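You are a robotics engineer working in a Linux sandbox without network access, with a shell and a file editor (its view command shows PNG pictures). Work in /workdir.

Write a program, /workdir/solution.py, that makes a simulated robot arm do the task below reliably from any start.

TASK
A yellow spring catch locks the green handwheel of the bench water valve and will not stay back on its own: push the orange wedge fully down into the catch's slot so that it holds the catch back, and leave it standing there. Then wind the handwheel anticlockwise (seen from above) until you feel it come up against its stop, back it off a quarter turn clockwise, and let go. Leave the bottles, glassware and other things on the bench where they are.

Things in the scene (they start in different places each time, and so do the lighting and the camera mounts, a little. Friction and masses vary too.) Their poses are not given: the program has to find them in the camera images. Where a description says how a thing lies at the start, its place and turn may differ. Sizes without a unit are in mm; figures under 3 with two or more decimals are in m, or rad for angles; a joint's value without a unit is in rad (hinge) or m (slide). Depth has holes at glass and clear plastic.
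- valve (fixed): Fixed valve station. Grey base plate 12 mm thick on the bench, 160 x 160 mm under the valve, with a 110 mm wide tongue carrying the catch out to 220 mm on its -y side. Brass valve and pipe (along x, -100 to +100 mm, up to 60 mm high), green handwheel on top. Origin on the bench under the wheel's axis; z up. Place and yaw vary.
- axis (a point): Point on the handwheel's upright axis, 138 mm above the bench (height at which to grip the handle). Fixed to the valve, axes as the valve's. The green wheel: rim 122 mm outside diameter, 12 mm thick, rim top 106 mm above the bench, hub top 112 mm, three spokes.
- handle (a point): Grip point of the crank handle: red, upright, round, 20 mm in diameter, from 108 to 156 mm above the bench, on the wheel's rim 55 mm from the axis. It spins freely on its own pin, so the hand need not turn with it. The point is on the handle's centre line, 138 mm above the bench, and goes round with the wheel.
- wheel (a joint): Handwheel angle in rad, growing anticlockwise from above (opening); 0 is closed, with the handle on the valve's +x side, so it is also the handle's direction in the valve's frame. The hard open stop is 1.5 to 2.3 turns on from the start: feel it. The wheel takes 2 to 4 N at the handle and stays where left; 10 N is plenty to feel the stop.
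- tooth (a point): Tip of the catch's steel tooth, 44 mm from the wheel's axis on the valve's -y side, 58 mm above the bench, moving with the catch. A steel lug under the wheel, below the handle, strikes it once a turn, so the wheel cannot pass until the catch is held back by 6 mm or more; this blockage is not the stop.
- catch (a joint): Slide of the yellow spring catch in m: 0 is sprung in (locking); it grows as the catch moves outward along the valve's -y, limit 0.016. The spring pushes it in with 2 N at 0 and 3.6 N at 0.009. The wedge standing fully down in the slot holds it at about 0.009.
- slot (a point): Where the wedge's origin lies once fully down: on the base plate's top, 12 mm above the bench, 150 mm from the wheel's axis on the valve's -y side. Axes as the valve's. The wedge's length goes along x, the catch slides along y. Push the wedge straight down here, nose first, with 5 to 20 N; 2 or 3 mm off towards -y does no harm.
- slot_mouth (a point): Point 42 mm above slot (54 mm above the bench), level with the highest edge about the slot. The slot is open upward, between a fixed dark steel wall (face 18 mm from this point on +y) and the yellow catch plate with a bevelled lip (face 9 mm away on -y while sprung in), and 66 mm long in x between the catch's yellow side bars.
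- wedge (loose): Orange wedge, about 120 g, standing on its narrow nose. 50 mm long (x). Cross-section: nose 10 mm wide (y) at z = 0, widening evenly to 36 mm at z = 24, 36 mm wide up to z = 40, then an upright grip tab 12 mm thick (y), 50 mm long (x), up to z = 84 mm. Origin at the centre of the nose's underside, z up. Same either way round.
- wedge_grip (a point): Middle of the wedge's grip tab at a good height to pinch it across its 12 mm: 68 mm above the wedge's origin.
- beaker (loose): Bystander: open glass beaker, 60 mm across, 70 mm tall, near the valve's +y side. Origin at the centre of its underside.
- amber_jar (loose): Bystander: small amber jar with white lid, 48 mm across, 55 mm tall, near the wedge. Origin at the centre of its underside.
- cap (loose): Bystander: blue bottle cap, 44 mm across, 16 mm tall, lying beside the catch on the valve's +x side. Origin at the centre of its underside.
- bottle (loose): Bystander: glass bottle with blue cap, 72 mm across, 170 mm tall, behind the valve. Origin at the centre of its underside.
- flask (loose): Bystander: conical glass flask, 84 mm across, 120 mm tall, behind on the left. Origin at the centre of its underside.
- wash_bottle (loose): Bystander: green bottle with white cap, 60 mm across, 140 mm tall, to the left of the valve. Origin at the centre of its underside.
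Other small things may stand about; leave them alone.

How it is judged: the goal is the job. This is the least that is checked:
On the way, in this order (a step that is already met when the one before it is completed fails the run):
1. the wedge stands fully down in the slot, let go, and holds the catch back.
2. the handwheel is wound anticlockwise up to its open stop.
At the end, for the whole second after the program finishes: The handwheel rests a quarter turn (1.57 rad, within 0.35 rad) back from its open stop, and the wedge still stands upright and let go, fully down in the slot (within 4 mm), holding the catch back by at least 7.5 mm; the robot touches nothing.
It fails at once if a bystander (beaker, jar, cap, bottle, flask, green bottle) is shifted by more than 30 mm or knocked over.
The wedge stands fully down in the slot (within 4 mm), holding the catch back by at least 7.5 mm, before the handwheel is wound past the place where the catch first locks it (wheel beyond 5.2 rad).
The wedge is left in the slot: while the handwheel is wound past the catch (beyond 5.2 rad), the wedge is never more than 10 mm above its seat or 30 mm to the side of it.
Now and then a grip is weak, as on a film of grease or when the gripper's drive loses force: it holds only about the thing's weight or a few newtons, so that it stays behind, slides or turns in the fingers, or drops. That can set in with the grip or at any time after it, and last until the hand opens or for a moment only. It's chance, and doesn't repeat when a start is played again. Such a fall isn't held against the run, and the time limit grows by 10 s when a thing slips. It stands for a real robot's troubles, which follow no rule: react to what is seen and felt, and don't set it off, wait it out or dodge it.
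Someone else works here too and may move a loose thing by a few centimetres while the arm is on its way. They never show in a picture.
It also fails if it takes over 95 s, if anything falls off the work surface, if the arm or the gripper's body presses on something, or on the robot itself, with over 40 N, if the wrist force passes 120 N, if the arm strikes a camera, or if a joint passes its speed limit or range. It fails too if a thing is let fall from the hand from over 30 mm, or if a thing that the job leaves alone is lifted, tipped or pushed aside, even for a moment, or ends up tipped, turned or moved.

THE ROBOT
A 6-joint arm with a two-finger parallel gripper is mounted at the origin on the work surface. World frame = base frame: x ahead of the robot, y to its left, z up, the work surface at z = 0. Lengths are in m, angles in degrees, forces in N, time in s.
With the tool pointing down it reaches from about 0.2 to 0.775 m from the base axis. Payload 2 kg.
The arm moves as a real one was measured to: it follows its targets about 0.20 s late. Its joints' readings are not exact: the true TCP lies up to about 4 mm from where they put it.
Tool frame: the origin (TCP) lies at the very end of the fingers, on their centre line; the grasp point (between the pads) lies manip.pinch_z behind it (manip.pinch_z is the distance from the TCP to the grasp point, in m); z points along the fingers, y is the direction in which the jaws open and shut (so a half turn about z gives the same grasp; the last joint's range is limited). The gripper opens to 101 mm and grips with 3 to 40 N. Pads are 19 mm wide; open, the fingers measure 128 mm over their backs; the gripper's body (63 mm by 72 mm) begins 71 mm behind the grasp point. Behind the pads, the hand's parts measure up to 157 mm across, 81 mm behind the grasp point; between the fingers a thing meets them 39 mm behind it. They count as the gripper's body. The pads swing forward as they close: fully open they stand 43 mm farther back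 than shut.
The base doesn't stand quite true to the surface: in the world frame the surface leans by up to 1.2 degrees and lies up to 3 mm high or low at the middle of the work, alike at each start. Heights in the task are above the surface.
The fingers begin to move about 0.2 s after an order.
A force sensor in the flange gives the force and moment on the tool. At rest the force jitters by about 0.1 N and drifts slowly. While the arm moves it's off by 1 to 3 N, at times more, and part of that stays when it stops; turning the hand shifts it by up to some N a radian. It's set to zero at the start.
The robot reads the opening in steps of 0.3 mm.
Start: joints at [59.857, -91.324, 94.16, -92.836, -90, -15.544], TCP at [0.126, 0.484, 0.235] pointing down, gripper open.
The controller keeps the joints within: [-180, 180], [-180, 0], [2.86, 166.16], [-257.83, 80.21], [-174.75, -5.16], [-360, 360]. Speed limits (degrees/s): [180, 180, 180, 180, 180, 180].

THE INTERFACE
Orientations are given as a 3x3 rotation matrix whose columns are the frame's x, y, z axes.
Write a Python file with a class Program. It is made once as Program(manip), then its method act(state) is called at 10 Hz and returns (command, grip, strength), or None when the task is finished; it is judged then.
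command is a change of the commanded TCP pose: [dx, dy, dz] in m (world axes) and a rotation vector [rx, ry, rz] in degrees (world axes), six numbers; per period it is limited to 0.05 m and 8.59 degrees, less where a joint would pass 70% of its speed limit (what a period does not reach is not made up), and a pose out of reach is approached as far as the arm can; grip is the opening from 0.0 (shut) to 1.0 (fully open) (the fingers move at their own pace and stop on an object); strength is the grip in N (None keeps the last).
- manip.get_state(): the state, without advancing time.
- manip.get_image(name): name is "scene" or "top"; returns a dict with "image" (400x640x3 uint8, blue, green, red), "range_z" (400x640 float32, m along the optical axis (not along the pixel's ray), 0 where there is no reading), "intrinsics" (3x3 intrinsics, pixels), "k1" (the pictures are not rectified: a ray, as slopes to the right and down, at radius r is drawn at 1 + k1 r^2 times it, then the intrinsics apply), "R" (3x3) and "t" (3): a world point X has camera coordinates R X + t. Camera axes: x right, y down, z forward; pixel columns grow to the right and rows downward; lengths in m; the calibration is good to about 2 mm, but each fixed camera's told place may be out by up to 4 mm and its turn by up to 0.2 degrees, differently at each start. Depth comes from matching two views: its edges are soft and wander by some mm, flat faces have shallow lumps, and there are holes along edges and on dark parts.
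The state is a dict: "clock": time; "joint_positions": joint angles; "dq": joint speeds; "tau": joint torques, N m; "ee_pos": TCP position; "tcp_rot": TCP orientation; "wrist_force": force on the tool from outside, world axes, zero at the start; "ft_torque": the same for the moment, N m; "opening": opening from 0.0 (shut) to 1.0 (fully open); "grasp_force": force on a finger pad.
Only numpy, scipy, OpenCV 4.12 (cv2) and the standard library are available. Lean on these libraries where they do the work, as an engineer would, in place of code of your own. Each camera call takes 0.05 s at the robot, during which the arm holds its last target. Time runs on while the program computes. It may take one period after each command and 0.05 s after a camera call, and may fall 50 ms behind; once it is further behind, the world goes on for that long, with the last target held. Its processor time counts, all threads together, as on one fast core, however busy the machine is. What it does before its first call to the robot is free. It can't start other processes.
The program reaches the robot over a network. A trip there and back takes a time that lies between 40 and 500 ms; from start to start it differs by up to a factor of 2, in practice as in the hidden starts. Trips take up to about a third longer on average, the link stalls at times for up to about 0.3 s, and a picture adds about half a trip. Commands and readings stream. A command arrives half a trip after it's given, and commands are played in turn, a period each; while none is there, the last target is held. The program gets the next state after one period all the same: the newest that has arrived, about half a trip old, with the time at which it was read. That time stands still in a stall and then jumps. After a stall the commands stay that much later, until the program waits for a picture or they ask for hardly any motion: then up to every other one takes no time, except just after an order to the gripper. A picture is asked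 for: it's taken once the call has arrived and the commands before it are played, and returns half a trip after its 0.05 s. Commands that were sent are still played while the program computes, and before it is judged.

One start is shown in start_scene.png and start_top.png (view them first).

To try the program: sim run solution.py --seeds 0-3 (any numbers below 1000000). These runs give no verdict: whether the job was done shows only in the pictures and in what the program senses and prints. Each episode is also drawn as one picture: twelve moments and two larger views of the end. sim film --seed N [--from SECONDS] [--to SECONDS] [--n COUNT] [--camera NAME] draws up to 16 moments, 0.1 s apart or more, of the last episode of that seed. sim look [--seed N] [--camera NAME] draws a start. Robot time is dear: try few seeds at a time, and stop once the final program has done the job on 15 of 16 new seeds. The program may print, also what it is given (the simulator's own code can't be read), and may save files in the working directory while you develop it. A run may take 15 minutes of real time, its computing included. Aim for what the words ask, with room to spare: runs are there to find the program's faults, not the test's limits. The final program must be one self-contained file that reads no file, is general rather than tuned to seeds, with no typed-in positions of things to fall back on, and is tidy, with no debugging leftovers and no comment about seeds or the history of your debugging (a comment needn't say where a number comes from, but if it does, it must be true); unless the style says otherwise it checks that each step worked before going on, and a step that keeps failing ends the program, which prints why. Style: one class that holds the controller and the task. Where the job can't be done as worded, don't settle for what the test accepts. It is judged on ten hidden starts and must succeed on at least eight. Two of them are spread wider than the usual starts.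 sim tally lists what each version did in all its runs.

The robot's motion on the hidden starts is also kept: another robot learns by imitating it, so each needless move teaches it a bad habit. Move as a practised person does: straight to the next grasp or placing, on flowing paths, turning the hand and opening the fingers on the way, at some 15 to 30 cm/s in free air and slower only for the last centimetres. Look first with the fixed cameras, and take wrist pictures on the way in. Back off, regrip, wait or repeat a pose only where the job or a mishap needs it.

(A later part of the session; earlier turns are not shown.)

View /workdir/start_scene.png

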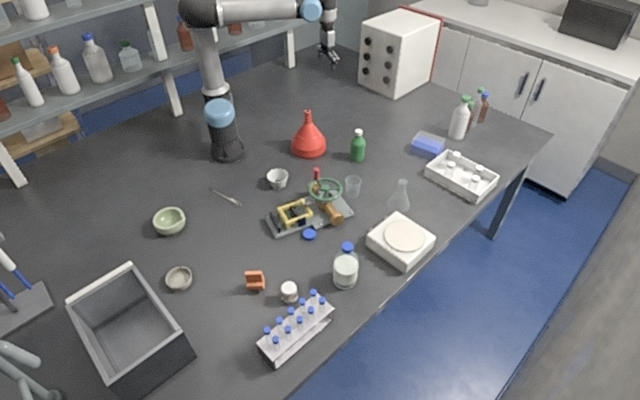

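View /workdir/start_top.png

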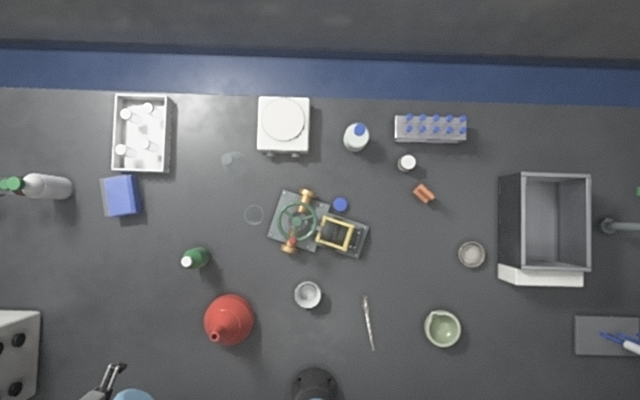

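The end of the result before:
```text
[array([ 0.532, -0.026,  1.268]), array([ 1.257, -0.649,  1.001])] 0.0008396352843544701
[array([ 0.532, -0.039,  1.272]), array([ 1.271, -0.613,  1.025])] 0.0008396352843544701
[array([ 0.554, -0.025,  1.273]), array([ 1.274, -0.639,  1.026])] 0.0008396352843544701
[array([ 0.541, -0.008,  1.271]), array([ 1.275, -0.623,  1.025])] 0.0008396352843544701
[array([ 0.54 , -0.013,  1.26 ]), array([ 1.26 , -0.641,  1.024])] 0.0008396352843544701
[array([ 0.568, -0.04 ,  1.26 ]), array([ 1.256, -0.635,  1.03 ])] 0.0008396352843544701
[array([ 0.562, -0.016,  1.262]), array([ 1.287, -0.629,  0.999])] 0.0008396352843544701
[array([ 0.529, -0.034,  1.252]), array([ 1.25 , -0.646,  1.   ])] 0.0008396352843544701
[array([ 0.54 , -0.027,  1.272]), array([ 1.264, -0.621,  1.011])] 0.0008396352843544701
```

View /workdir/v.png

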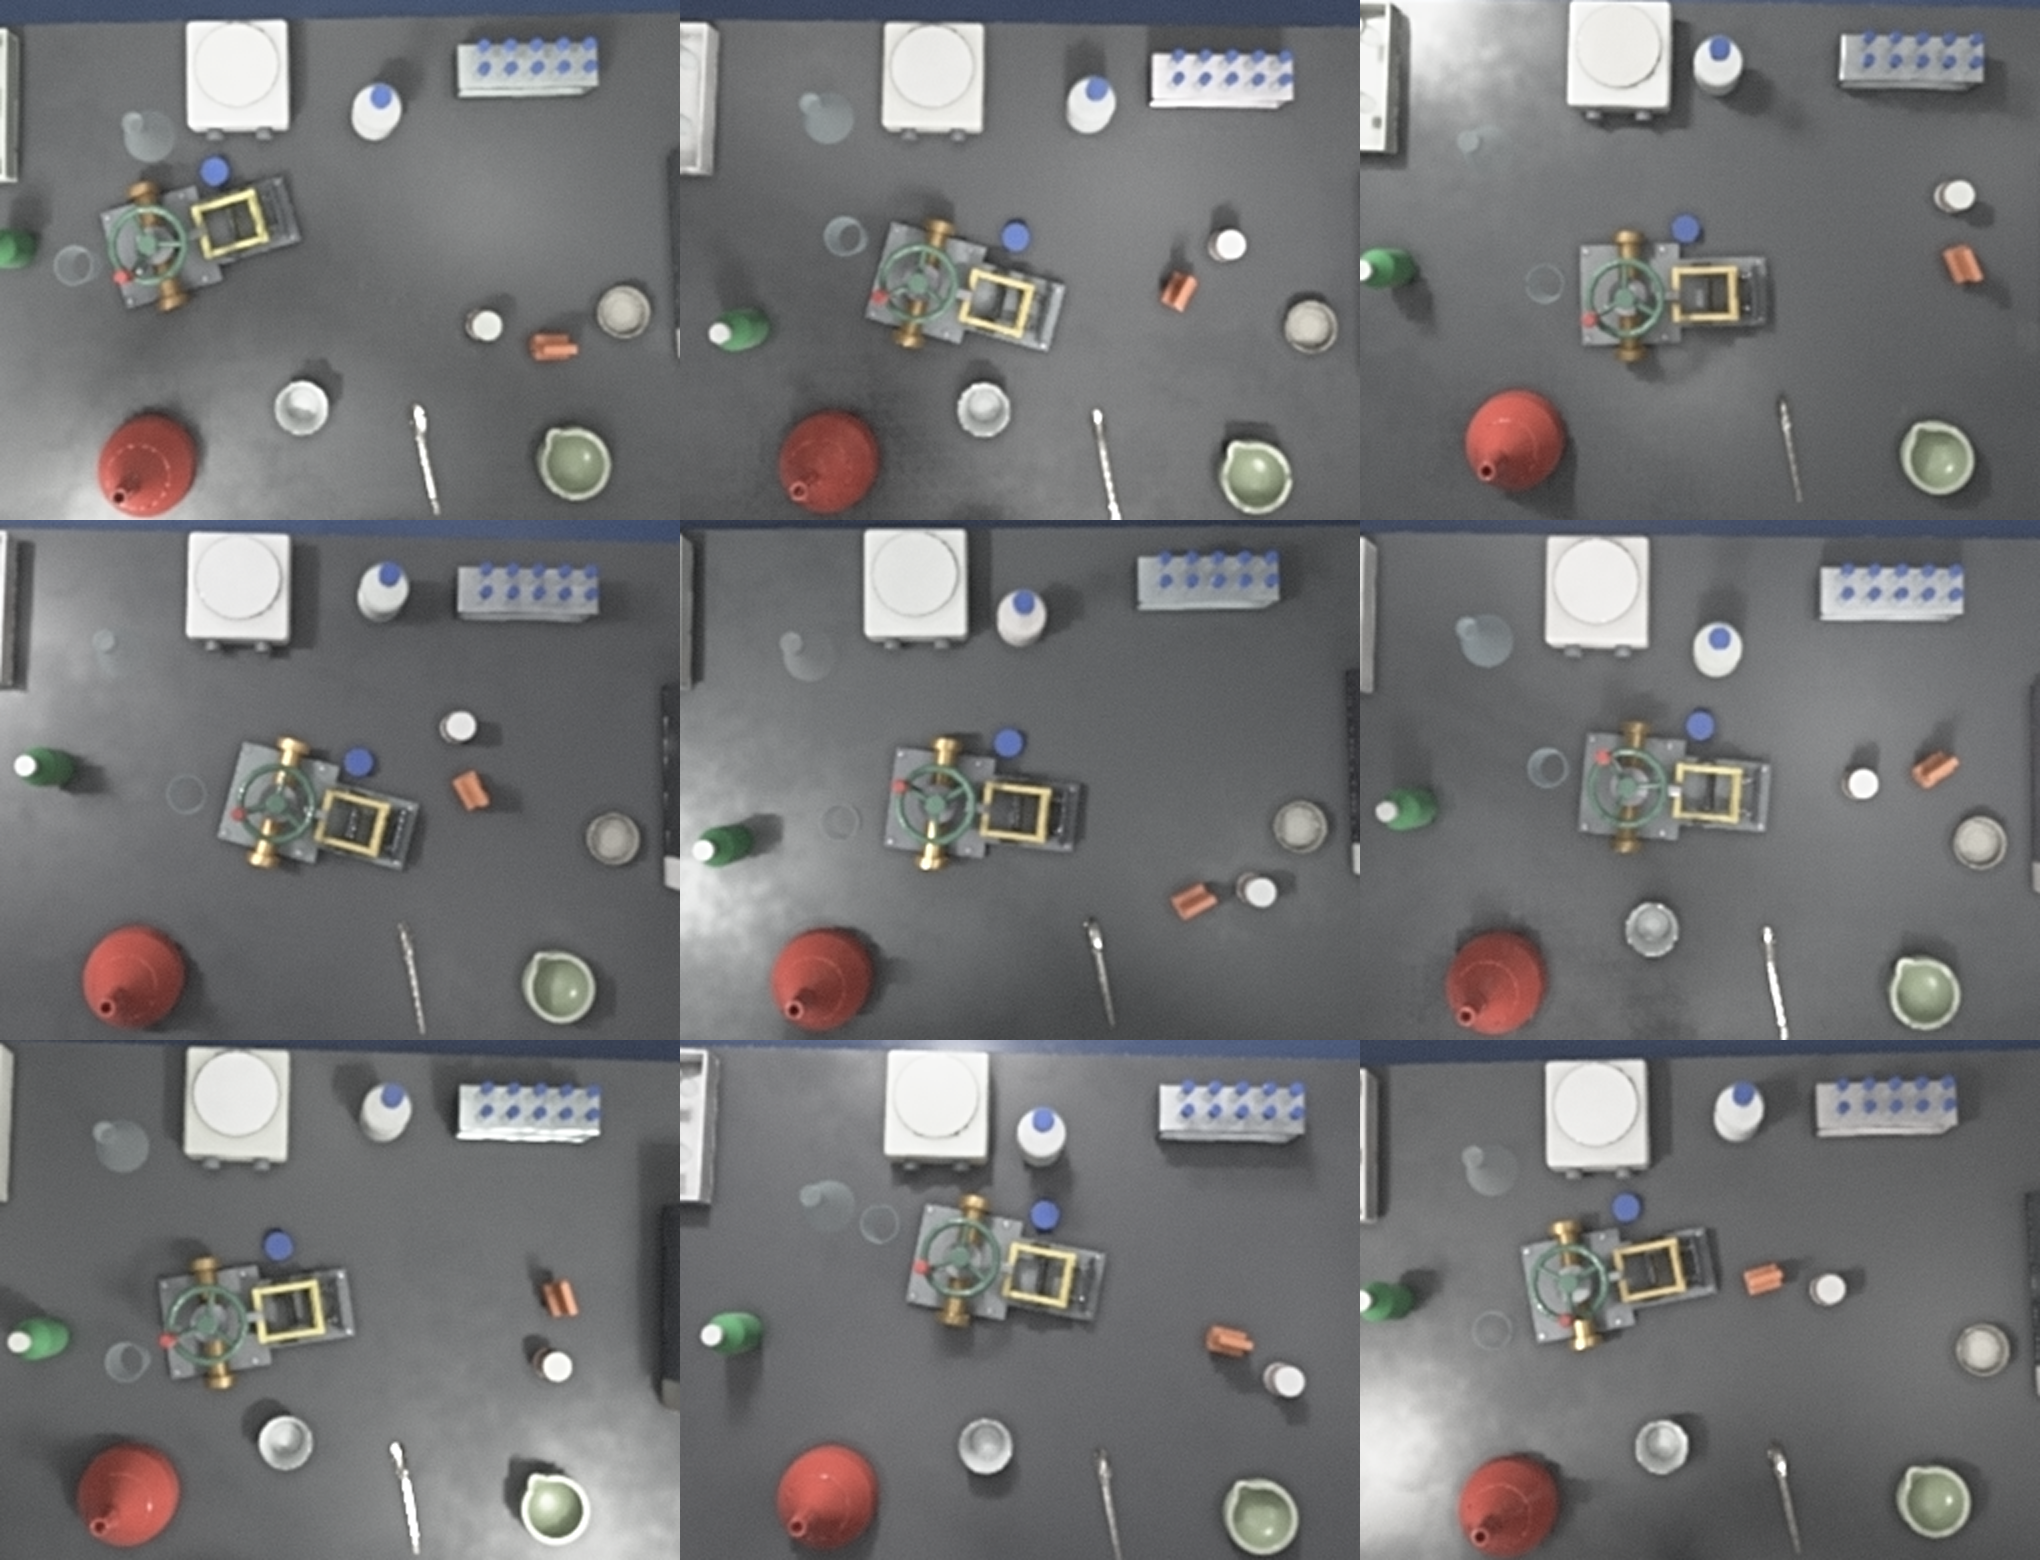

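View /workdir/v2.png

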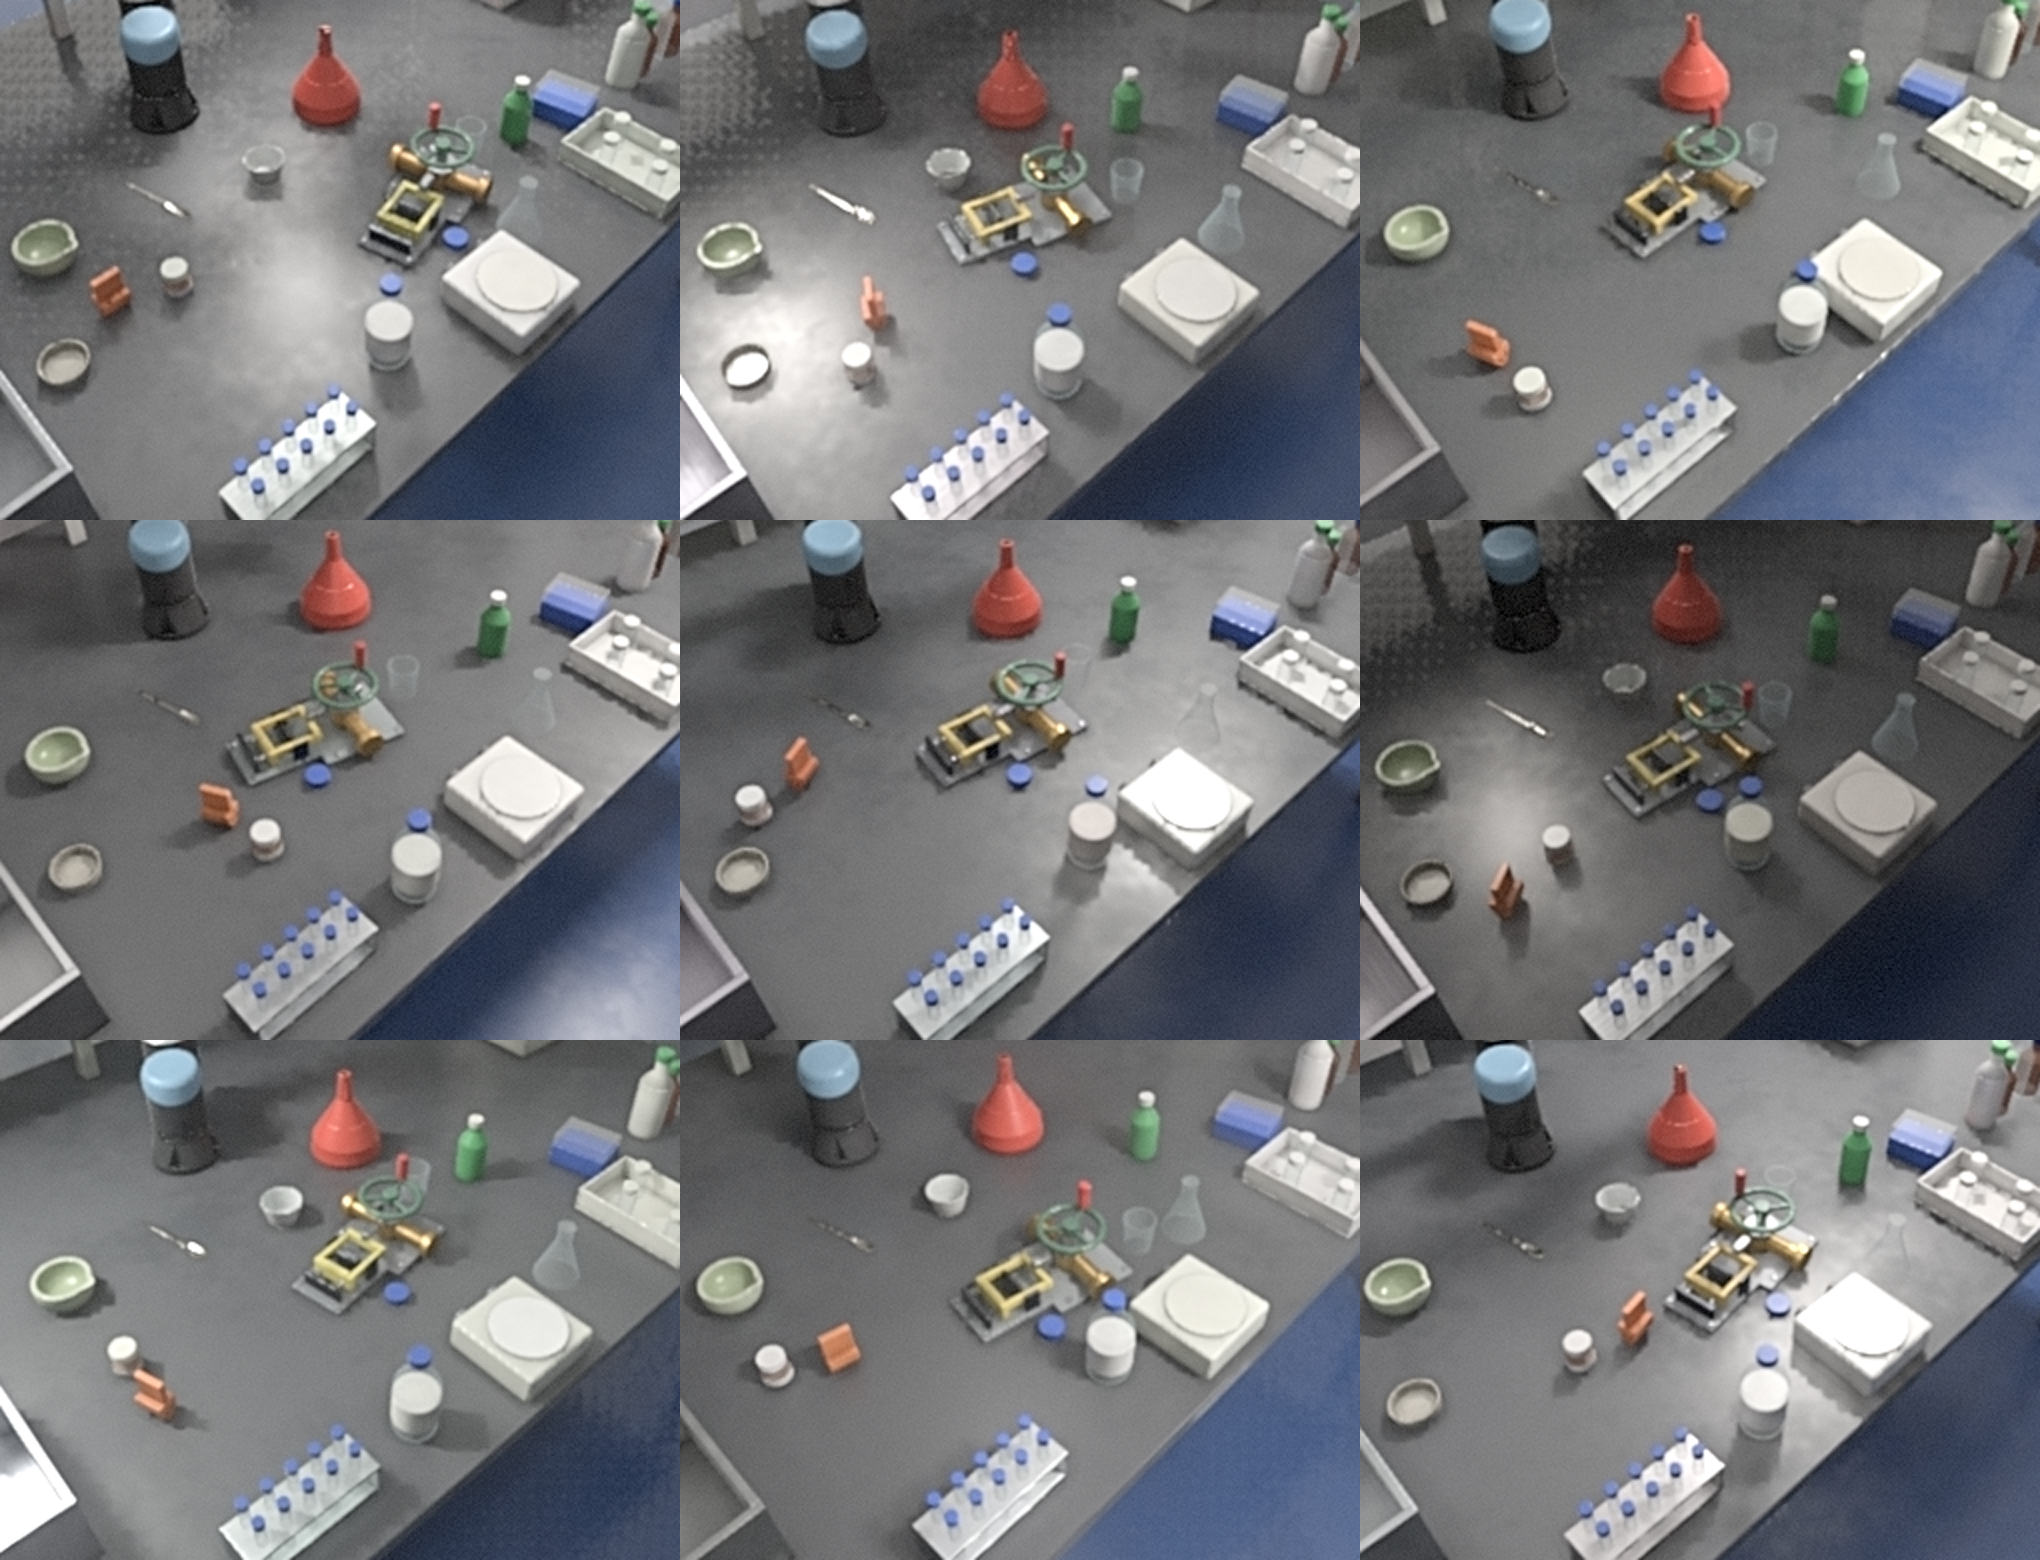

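```bash
cd /workdir; cat > a1.py <<'E'
import pickle,cv2,numpy as np,sys
from scipy.optimize import least_squares
np.set_printoptions(precision=4,suppress=True,linewidth=170)
def cloud(f):
    K=f['intrinsics'];v,u=np.mgrid[:400,:640]
    x=(u-K[0,2])/K[0,0];y=(v-K[1,2])/K[1,1];xd,yd=x.copy(),y.copy()
    for i in range(8):
        s=1+f['k1']*(x*x+y*y);x=xd/s;y=yd/s
    z=f['range_z'];P=np.dstack([x*z,y*z,z]);return (P-f['t'])@f['R']
acc={'top0':[],'scene0':[]}
for k in range(10):
  d=pickle.load(open('data/s%02d.pkl'%k,'rb'))
  for n in('top0','scene0'):
    f=d[n];P=cloud(f);ok=f['range_z']>0
    m=ok&(P[...,0]>.3)&(P[...,0]<.75)&(abs(P[...,1]+.1)<.4)&(abs(P[...,2])<.03)
    Q=P[m];A=np.c_[Q[:,0]-.5,Q[:,1]+.1,np.ones(len(Q))];w=np.ones(len(Q),bool)
    for t in(.01,.006,.004,.004):
        c=np.linalg.lstsq(A[w],Q[w,2],rcond=None)[0];w=abs(A@c-Q[:,2])<t
    H=P[...,2]-(c[0]*(P[...,0]-.5)+c[1]*(P[...,1]+.1)+c[2])
    hsv=cv2.cvtColor(f['image'],cv2.COLOR_BGR2HSV)
    reg=ok&(P[...,0]>.3)&(P[...,0]<.75)&(abs(P[...,1])<.25)
    y=reg&(hsv[...,0]>20)&(hsv[...,0]<35)&(hsv[...,1]>70)&(H>.03)&(H<.065)
    y0=np.median(P[y],0); y&=np.linalg.norm(P[...,:2]-y0[:2],axis=2)<.07
    yc=P[y].mean(0)
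    g=reg&(hsv[...,0]>45)&(hsv[...,0]<95)&(hsv[...,1]>30)&(H>.085)&(H<.115)&(np.linalg.norm(P[...,:2]-yc[:2],axis=2)<.21)
    G=P[g];r=least_squares(lambda p:np.hypot(*(G[:,:2]-p).T)-.055,np.median(G[:,:2],0),loss='cauchy',f_scale=.003)
    ax=r.x;v=ax-yc[:2];yaw=np.arctan2(v[1],v[0])-np.pi/2
    print(k,n,c,'res',(A@c-Q[:,2])[w].std().round(4),ax,np.degrees(yaw).round(1),np.linalg.norm(v).round(4),np.median(H[g]).round(4),y.sum(),g.sum())
    if n=='top0':yaw0=yaw
    R=np.array([[np.cos(yaw0),-np.sin(yaw0)],[np.sin(yaw0),np.cos(yaw0)]])
    L=np.dstack([(P[...,:2]-ax)@R,H]);m=ok&(abs(L[...,0])<.11)&(L[...,1]<.09)&(L[...,1]>-.24)
    acc[n].append(np.c_[L[m],f['image'][m]])
out=[]
for n in acc:
    Q=np.vstack(acc[n]);Q=Q[np.argsort(Q[:,2])];im=np.zeros((880,1320,3),'u1');hm=im.copy();side=np.zeros((400,1320,3),'u1')
    col=cv2.applyColorMap(np.clip(Q[:,2]/.08*255,0,255).astype('u1')[:,None],cv2.COLORMAP_TURBO)[:,0]
    for q,cc in zip(Q,col):
        p=(int((.09-q[1])*4000),int((.11-q[0])*4000));cv2.circle(im,p,2,q[3:].tolist(),-1);cv2.circle(hm,p,2,cc.tolist(),-1)
        if abs(q[0])<.02:cv2.circle(side,(p[0],int(390-q[2]*4000)),1,(255,255,255),-1)
    for yy in range(-240,90,10):
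        cv2.line(side,((90-yy)*4,0),((90-yy)*4,400),(0,90,0) if yy%50 else (0,0,200),1)
    out.append(np.vstack([im[180:700],hm[180:700],side]))
cv2.imwrite('v.png',np.hstack([o[:,300:] for o in out]))
E
python3 a1.py
```

View /workdir/v.png

```text
0 top0 [-0.0083  0.0119  0.0032] res 0.002 [0.551  0.1365] -13.1 0.161 0.1025 35 130
0 scene0 [-0.0105  0.0107  0.0086] res 0.002 [0.5942 0.1598] -25.4 0.1904 0.1055 59 1
1 top0 [-0.0077  0.0147  0.0057] res 0.002 [0.5747 0.1876] 17.8 0.0912 0.0996 27 132
1 scene0 [-0.0061  0.0108 -0.0018] res 0.0019 [0.5253 0.2628] 29.7 0.1853 0.1074 137 25
2 top0 [-0.0096  0.0102  0.0026] res 0.002 [0.5073 0.1288] -13.7 0.16 0.102 38 221
2 scene0 [-0.0103  0.0102  0.0043] res 0.002 [0.4585 0.1092] 8.0 0.1073 0.1044 175 49
3 top0 [-0.0081  0.0087  0.0056] res 0.002 [0.4579 0.0926] 4.3 0.1604 0.1012 81 220
3 scene0 [-0.0089  0.0077  0.0008] res 0.002 [0.4515 0.0965] 6.3 0.1351 0.0973 275 118
4 top0 [-0.0062  0.0102  0.0048] res 0.002 [0.5031 0.0518] -12.6 0.1513 0.1025 78 212
4 scene0 [-0.0086  0.0117  0.0029] res 0.002 [0.455  0.0568] 4.1 0.1332 0.099 233 101
5 top0 [-0.009   0.0115  0.0011] res 0.002 [0.4928 0.0874] -3.4 0.1374 0.1012 65 315
5 scene0 [-0.0099  0.008   0.0052] res 0.002 [0.4966 0.0843] -8.2 0.1357 0.1002 203 71
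6 top0 [-0.008   0.0071  0.0082] res 0.002 [0.5345 0.0629] -6.8 0.1625 0.1023 13 189
6 scene0 [-0.0092  0.0089  0.0022] res 0.002 [0.5331 0.0633] -3.6 0.1312 0.1013 226 76
7 top0 [-0.0089  0.0115  0.0025] res 0.002 [0.4956 0.1486] 9.9 0.1483 0.1018 55 287
7 scene0 [-0.0067  0.0065  0.0003] res 0.002 [0.4989 0.1451] 12.6 0.1331 0.1002 242 116
8 top0 [-0.0055  0.01    0.0065] res 0.002 [0.6149 0.0153] -24.9 0.1158 0.1014 35 150
8 scene0 [-0.0096  0.0093  0.0042] res 0.002 [0.5611 0.0964] 5.0 0.1585 0.101 272 98
9 top0 [-0.0074  0.0099  0.0045] res 0.002 [0.5713 0.1616] 14.8 0.1424 0.1023 73 163
9 scene0 [-0.0054  0.0131  0.0071] res 0.0019 [0.5256 0.1635] 24.8 0.1837 0.1015 64 10
```

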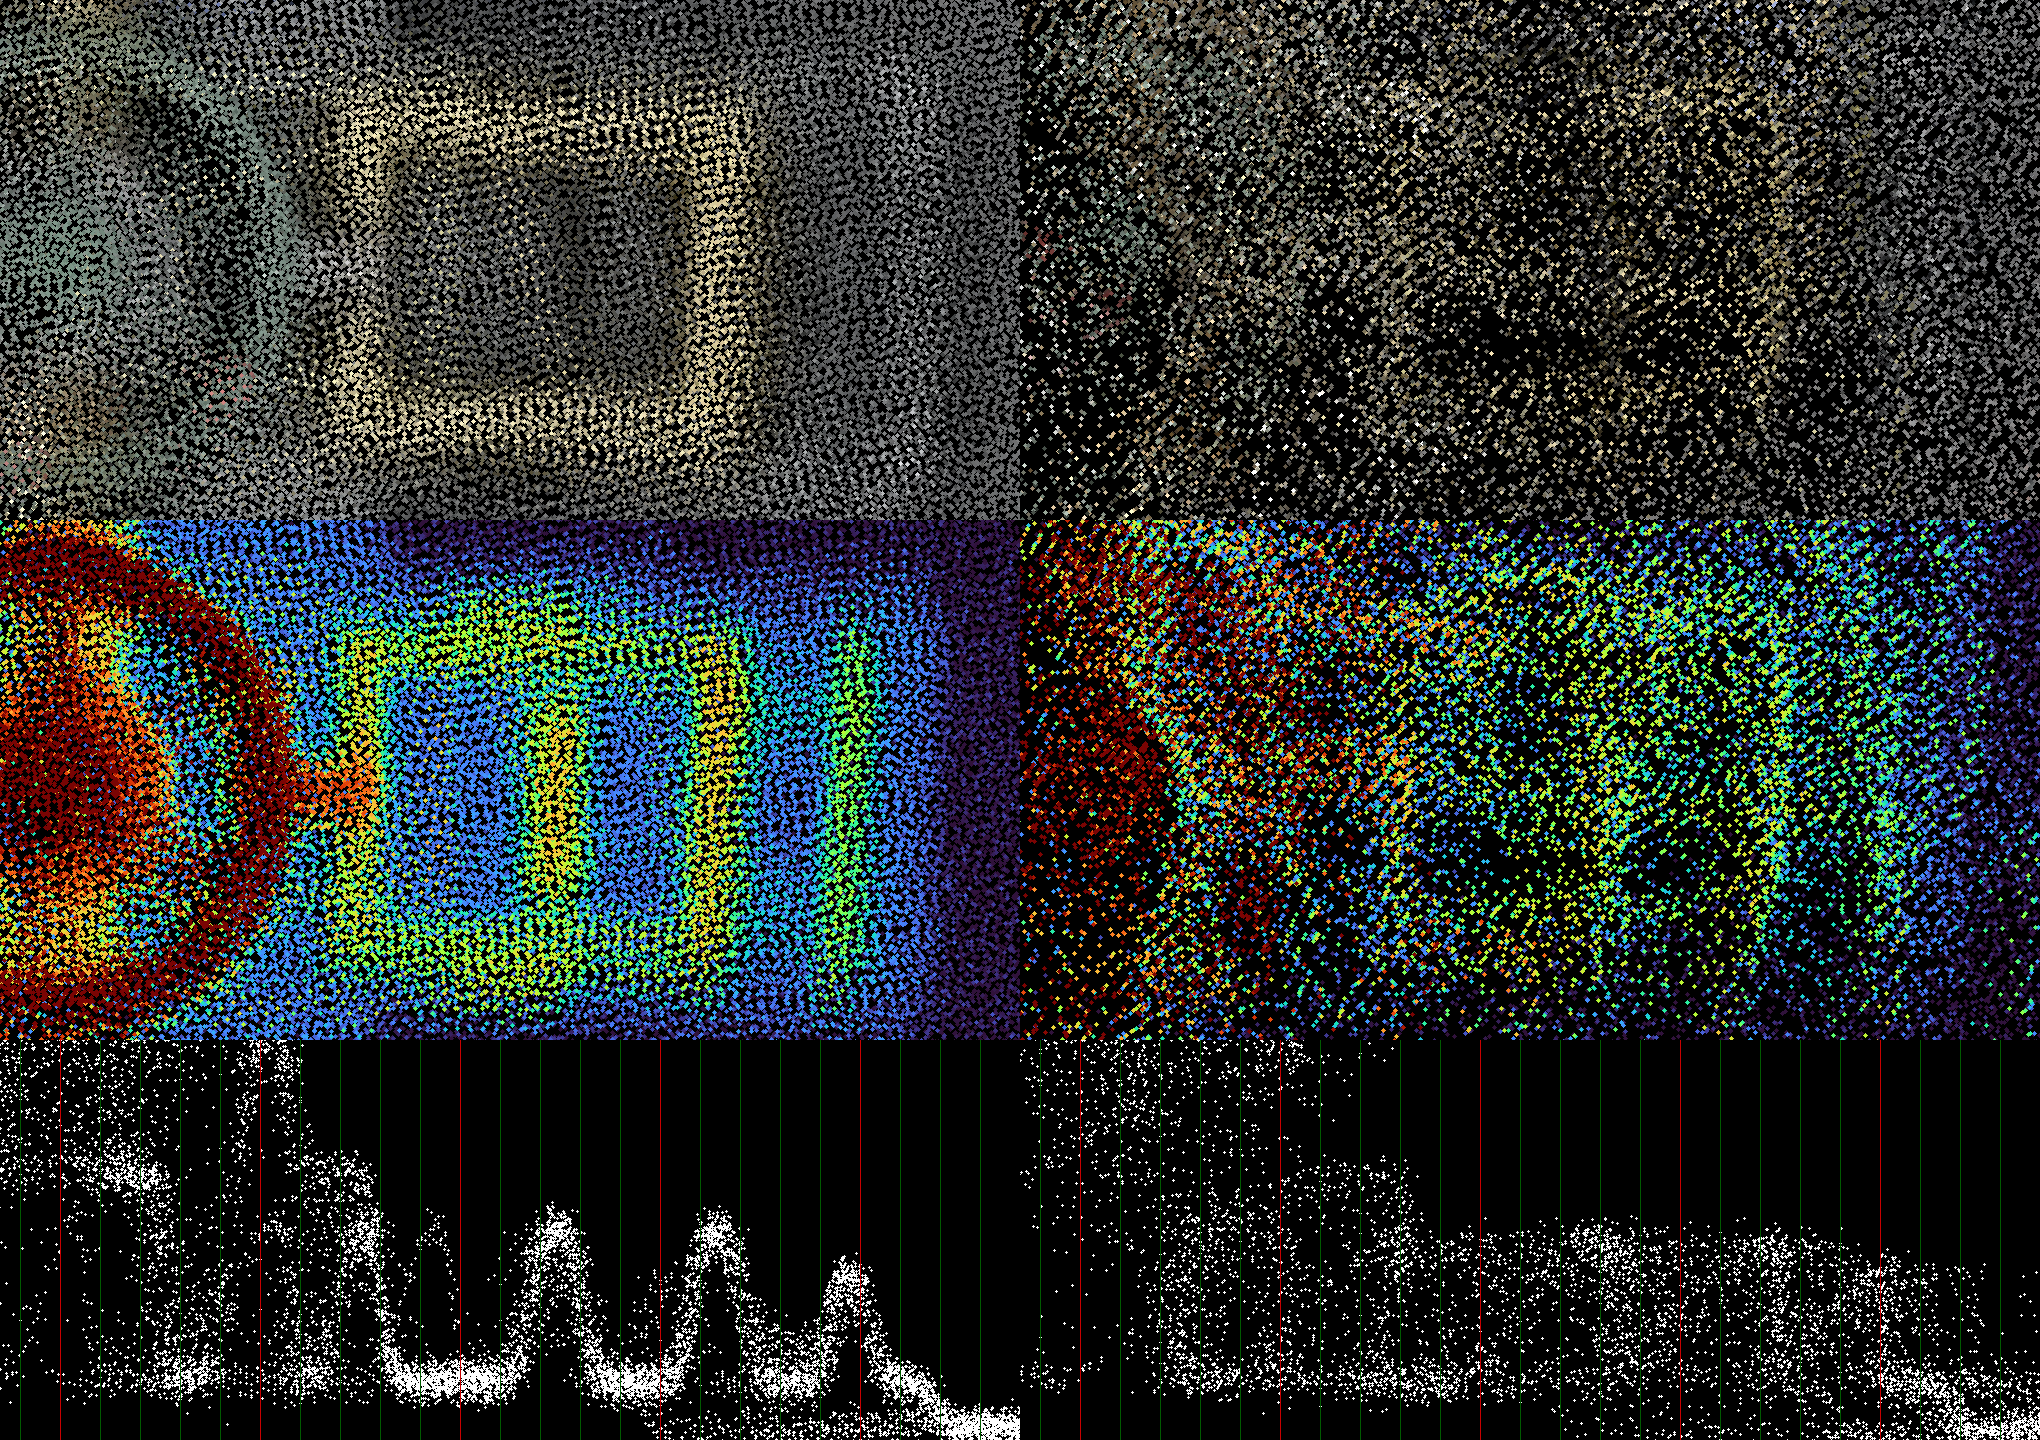

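```bash
cd /workdir; cat > a2.py <<'E'
import pickle,cv2,numpy as np,sys,time
from scipy.optimize import least_squares
np.set_printoptions(precision=4,suppress=True,linewidth=170)
def cloud(f):
    K=f['intrinsics'];v,u=np.mgrid[:400,:640]
    x=(u-K[0,2])/K[0,0];y=(v-K[1,2])/K[1,1];xd,yd=x.copy(),y.copy()
    for i in range(8):
        s=1+f['k1']*(x*x+y*y);x=xd/s;y=yd/s
    z=f['range_z'];P=np.dstack([x*z,y*z,z]);return (P-f['t'])@f['R']
def loc(Q,p):
    c,s=np.cos(p[2]),np.sin(p[2]);d=Q[:,:2]-p[:2];return np.c_[d[:,0]*c+d[:,1]*s,-d[:,0]*s+d[:,1]*c,Q[:,2]]
B=np.array([[-41,41,-80,-70,36,50],[33,41,-170,-70,36,48],[-41,-33,-170,-70,36,48],[-30,30,-132,-120,12,52],[-41,41,-170,-159,14,54],[-41,41,-201,-193,12,44]])/1e3
def sdf(L):
    c=(B[:,::2]+B[:,1::2])/2;h=(B[:,1::2]-B[:,::2])/2
    q=abs(L[:,None]-c)-h;d=(np.linalg.norm(np.maximum(q,0),axis=2)+np.minimum(q.max(2),0)).min(1)
    return np.minimum(d,np.hypot(np.hypot(L[:,0],L[:,1])-.055,L[:,2]-.1)-.006)
acc={'top0':[],'scene0':[]}
for k in range(10):
  d=pickle.load(open('data/s%02d.pkl'%k,'rb'))
  for n in('top0','scene0','top1','scene1'):
    f=d[n];P=cloud(f);ok=f['range_z']>0
    m=ok&(P[...,0]>.3)&(P[...,0]<.75)&(abs(P[...,1]+.1)<.4)&(abs(P[...,2])<.03)
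    Q=P[m];A=np.c_[Q[:,0]-.5,Q[:,1]+.1,np.ones(len(Q))];w=np.ones(len(Q),bool)
    for t in(.01,.006,.004,.004):
        c=np.linalg.lstsq(A[w],Q[w,2],rcond=None)[0];w=abs(A@c-Q[:,2])<t
    P[...,2]-=(c[0]*(P[...,0]-.5)+c[1]*(P[...,1]+.1)+c[2])
    P[...,0]+=c[0]*P[...,2];P[...,1]+=c[1]*P[...,2]
    Q=P[ok];col=f['image'][ok]
    if n=='top0':
        r=Q[(abs(Q[:,2]-.1)<.012)]
        g=np.histogram2d(r[:,0],r[:,1],[np.arange(.15,.85,.004),np.arange(-.6,.6,.004)])[0].clip(0,1).astype('f4')
        yy,xx=np.mgrid[-22:23,-22:23]*.004;rr=np.hypot(xx,yy);ring=abs(rr-.055)<.006;neg=((rr>.066)&(rr<.085))|((rr>.02)&(rr<.044))
        sc=cv2.filter2D(g,-1,(ring/ring.sum()-neg/neg.sum()).astype('f4'));i,j=np.unravel_index(sc.argmax(),sc.shape)
        ax=np.array([.152+i*.004,-.598+j*.004])
        r=Q[(abs(Q[:,2]-.047)<.012)&(abs(np.linalg.norm(Q[:,:2]-ax,axis=1)-.14)<.07)]
        ys=np.radians(np.arange(-180,180,4));s=[(sdf(loc(r,[*ax,y]))<.004).sum() for y in ys]
        p0=np.array([*ax,ys[np.argmax(s)]]);print('score',sc.max(),np.sort(s)[-1])
    p=p0
    for gate in(.012,.007):
        r=Q[(Q[:,2]>.033)&(np.linalg.norm(Q[:,:2]-p[:2],axis=1)<.23)];r=r[sdf(loc(r,p))<gate]
        p=least_squares(lambda p:sdf(loc(r,p)),p,loss='cauchy',f_scale=.002,x_scale=[1,1,10]).x
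    if n=='top0':p0=p
    print(k,n,((p-p0)*[1e3,1e3,57.3]).round(1),p,len(r),sdf(loc(r,p)).std().round(4))
    L=loc(Q,p);m=(abs(L[:,0])<.11)&(L[:,1]<.09)&(L[:,1]>-.24)
    acc[n[:-1]+'0'].append(np.c_[L[m],col[m]])
out=[]
for n in acc:
    Q=np.vstack(acc[n]);Q=Q[np.argsort(Q[:,2])];im=np.zeros((880,1320,3),'u1');hm=im.copy();side=np.zeros((300,1320,3),'u1');s2=side.copy()
    col=cv2.applyColorMap(np.clip(Q[:,2]/.08*255,0,255).astype('u1')[:,None],cv2.COLORMAP_TURBO)[:,0]
    for q,cc in zip(Q,col):
        p=(int((.09-q[1])*4000),int((.11-q[0])*4000));cv2.circle(im,p,2,q[3:].tolist(),-1);cv2.circle(hm,p,2,cc.tolist(),-1)
        if abs(q[0])<.02:cv2.circle(side,(p[0],int(290-q[2]*4000)),1,(255,255,255),-1)
        if abs(q[1]+.146)<.008 or abs(q[1]+.09)<.005:cv2.circle(s2,(760+int(q[0]*4000),int(290-q[2]*4000)),1,(255,255,255) if q[1]<-.1 else (0,255,255),-1)
    for b in B*4000:
        for I in(im,hm):cv2.rectangle(I,(int(360-b[2]),int(440-b[0])),(int(360-b[3]),int(440-b[1])),(255,0,255),1)
        cv2.rectangle(side,(int(360-b[2]),int(290-b[4])),(int(360-b[3]),int(290-b[5])),(255,0,255),1)
    for b in B[1:3]*4000: cv2.rectangle(s2,(int(760+b[0]),int(290-b[4])),(int(760+b[1]),int(290-b[5])),(255,0,255),1)
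    out.append(np.vstack([im[180:700],hm[180:700],side,s2]))
cv2.imwrite('v.png',np.hstack([o[:,300:] for o in out]))
E
python3 a2.py
```

View /workdir/v.png

```text
score 0.67363894 395
0 top0 [0. 0. 0.] [ 0.5555  0.1387 -0.3187] 788 0.0027
0 scene0 [-6.3 -3.   1.2] [ 0.5491  0.1357 -0.2977] 529 0.0029
0 top1 [-1.9  1.   1.7] [ 0.5536  0.1397 -0.2899] 797 0.0028
0 scene1 [-7.9 -1.5  1.2] [ 0.5475  0.1372 -0.2975] 532 0.0028
score 0.59636927 383
1 top0 [0. 0. 0.] [0.5672 0.2626 0.2561] 746 0.0027
1 scene0 [-2.5 -9.8  0.7] [0.5646 0.2528 0.2675] 595 0.0029
1 top1 [-4.2 -1.1  1. ] [0.563  0.2615 0.2738] 744 0.0028
1 scene1 [ -2.7 -10.3   0.6] [0.5645 0.2523 0.2669] 581 0.0029
score 0.70911217 376
2 top0 [0. 0. 0.] [ 0.5014  0.1314 -0.2496] 748 0.0028
2 scene0 [-2.8 -2.8  1.1] [ 0.4985  0.1286 -0.2305] 520 0.0028
2 top1 [ 0.6  0.1 -0.9] [ 0.502   0.1314 -0.2661] 755 0.0028
2 scene1 [-2.4 -1.3  1.9] [ 0.499   0.1301 -0.2157] 533 0.0029
score 0.6598613 388
3 top0 [0. 0. 0.] [0.4633 0.0953 0.0107] 778 0.0028
3 scene0 [-10.4  -2.4   4.7] [0.4528 0.0929 0.0919] 550 0.0028
3 top1 [-1.1  1.3  0.6] [0.4621 0.0966 0.0213] 743 0.0029
3 scene1 [-5.7 -1.8  2.5] [0.4576 0.0934 0.054 ] 545 0.0028
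score 0.72264874 393
4 top0 [0. 0. 0.] [ 0.4972  0.0545 -0.2036] 770 0.0027
4 scene0 [-2.5  2.1 -0.4] [ 0.4947  0.0566 -0.2098] 535 0.0029
4 top1 [ 0.6  1.4 -0.3] [ 0.4978  0.0559 -0.2097] 752 0.0027
4 scene1 [-2.8  1.9 -0.1] [ 0.4944  0.0564 -0.2061] 526 0.0028
score 0.6281153 409
5 top0 [0. 0. 0.] [ 0.4953  0.0889 -0.167 ] 770 0.0026
5 scene0 [-5.2 -4.7  2.6] [ 0.4901  0.0842 -0.121 ] 556 0.0029
5 top1 [-0.4 -0.6  0.1] [ 0.4949  0.0883 -0.1647] 796 0.0026
5 scene1 [-5.8 -6.3  2.9] [ 0.4894  0.0826 -0.1169] 562 0.0028
score 0.6610296 363
6 top0 [0. 0. 0.] [ 0.5263  0.0647 -0.0664] 732 0.0027
6 scene0 [1.9 1.  0.6] [ 0.5282  0.0657 -0.0554] 599 0.0027
6 top1 [-0.8 -0.4  0.3] [ 0.5255  0.0643 -0.0611] 751 0.0028
6 scene1 [2.2 0.3 0.3] [ 0.5285  0.065  -0.062 ] 593 0.0028
score 0.7011757 373
7 top0 [0. 0. 0.] [0.4977 0.1495 0.1655] 758 0.0027
7 scene0 [-3.4 -5.8  2.4] [0.4944 0.1436 0.2074] 600 0.0029
7 top1 [-0.8  0.9 -1.6] [0.4969 0.1504 0.1373] 735 0.0027
7 scene1 [-3.1 -6.   2.3] [0.4946 0.1435 0.2064] 605 0.0027
score 0.6218106 387
8 top0 [0. 0. 0.] [ 0.5874  0.0708 -0.095 ] 743 0.0028
8 scene0 [ 1.6  1.4 -1.8] [ 0.5891  0.0722 -0.1269] 649 0.0028
8 top1 [ 1.1  0.8 -1.2] [ 0.5886  0.0716 -0.1154] 764 0.0026
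8 scene1 [ 2.7  1.2 -1.8] [ 0.5901  0.072  -0.1256] 656 0.0027
score 0.6036197 358
9 top0 [0. 0. 0.] [0.574  0.1662 0.1207] 700 0.0028
9 scene0 [-11.8  -7.    5.6] [0.5621 0.1593 0.218 ] 634 0.0028
9 top1 [-1.4 -1.1  0.4] [0.5726 0.1651 0.1284] 692 0.0027
9 scene1 [-10.1  -6.8   3.8] [0.5639 0.1594 0.1867] 648 0.0028
```

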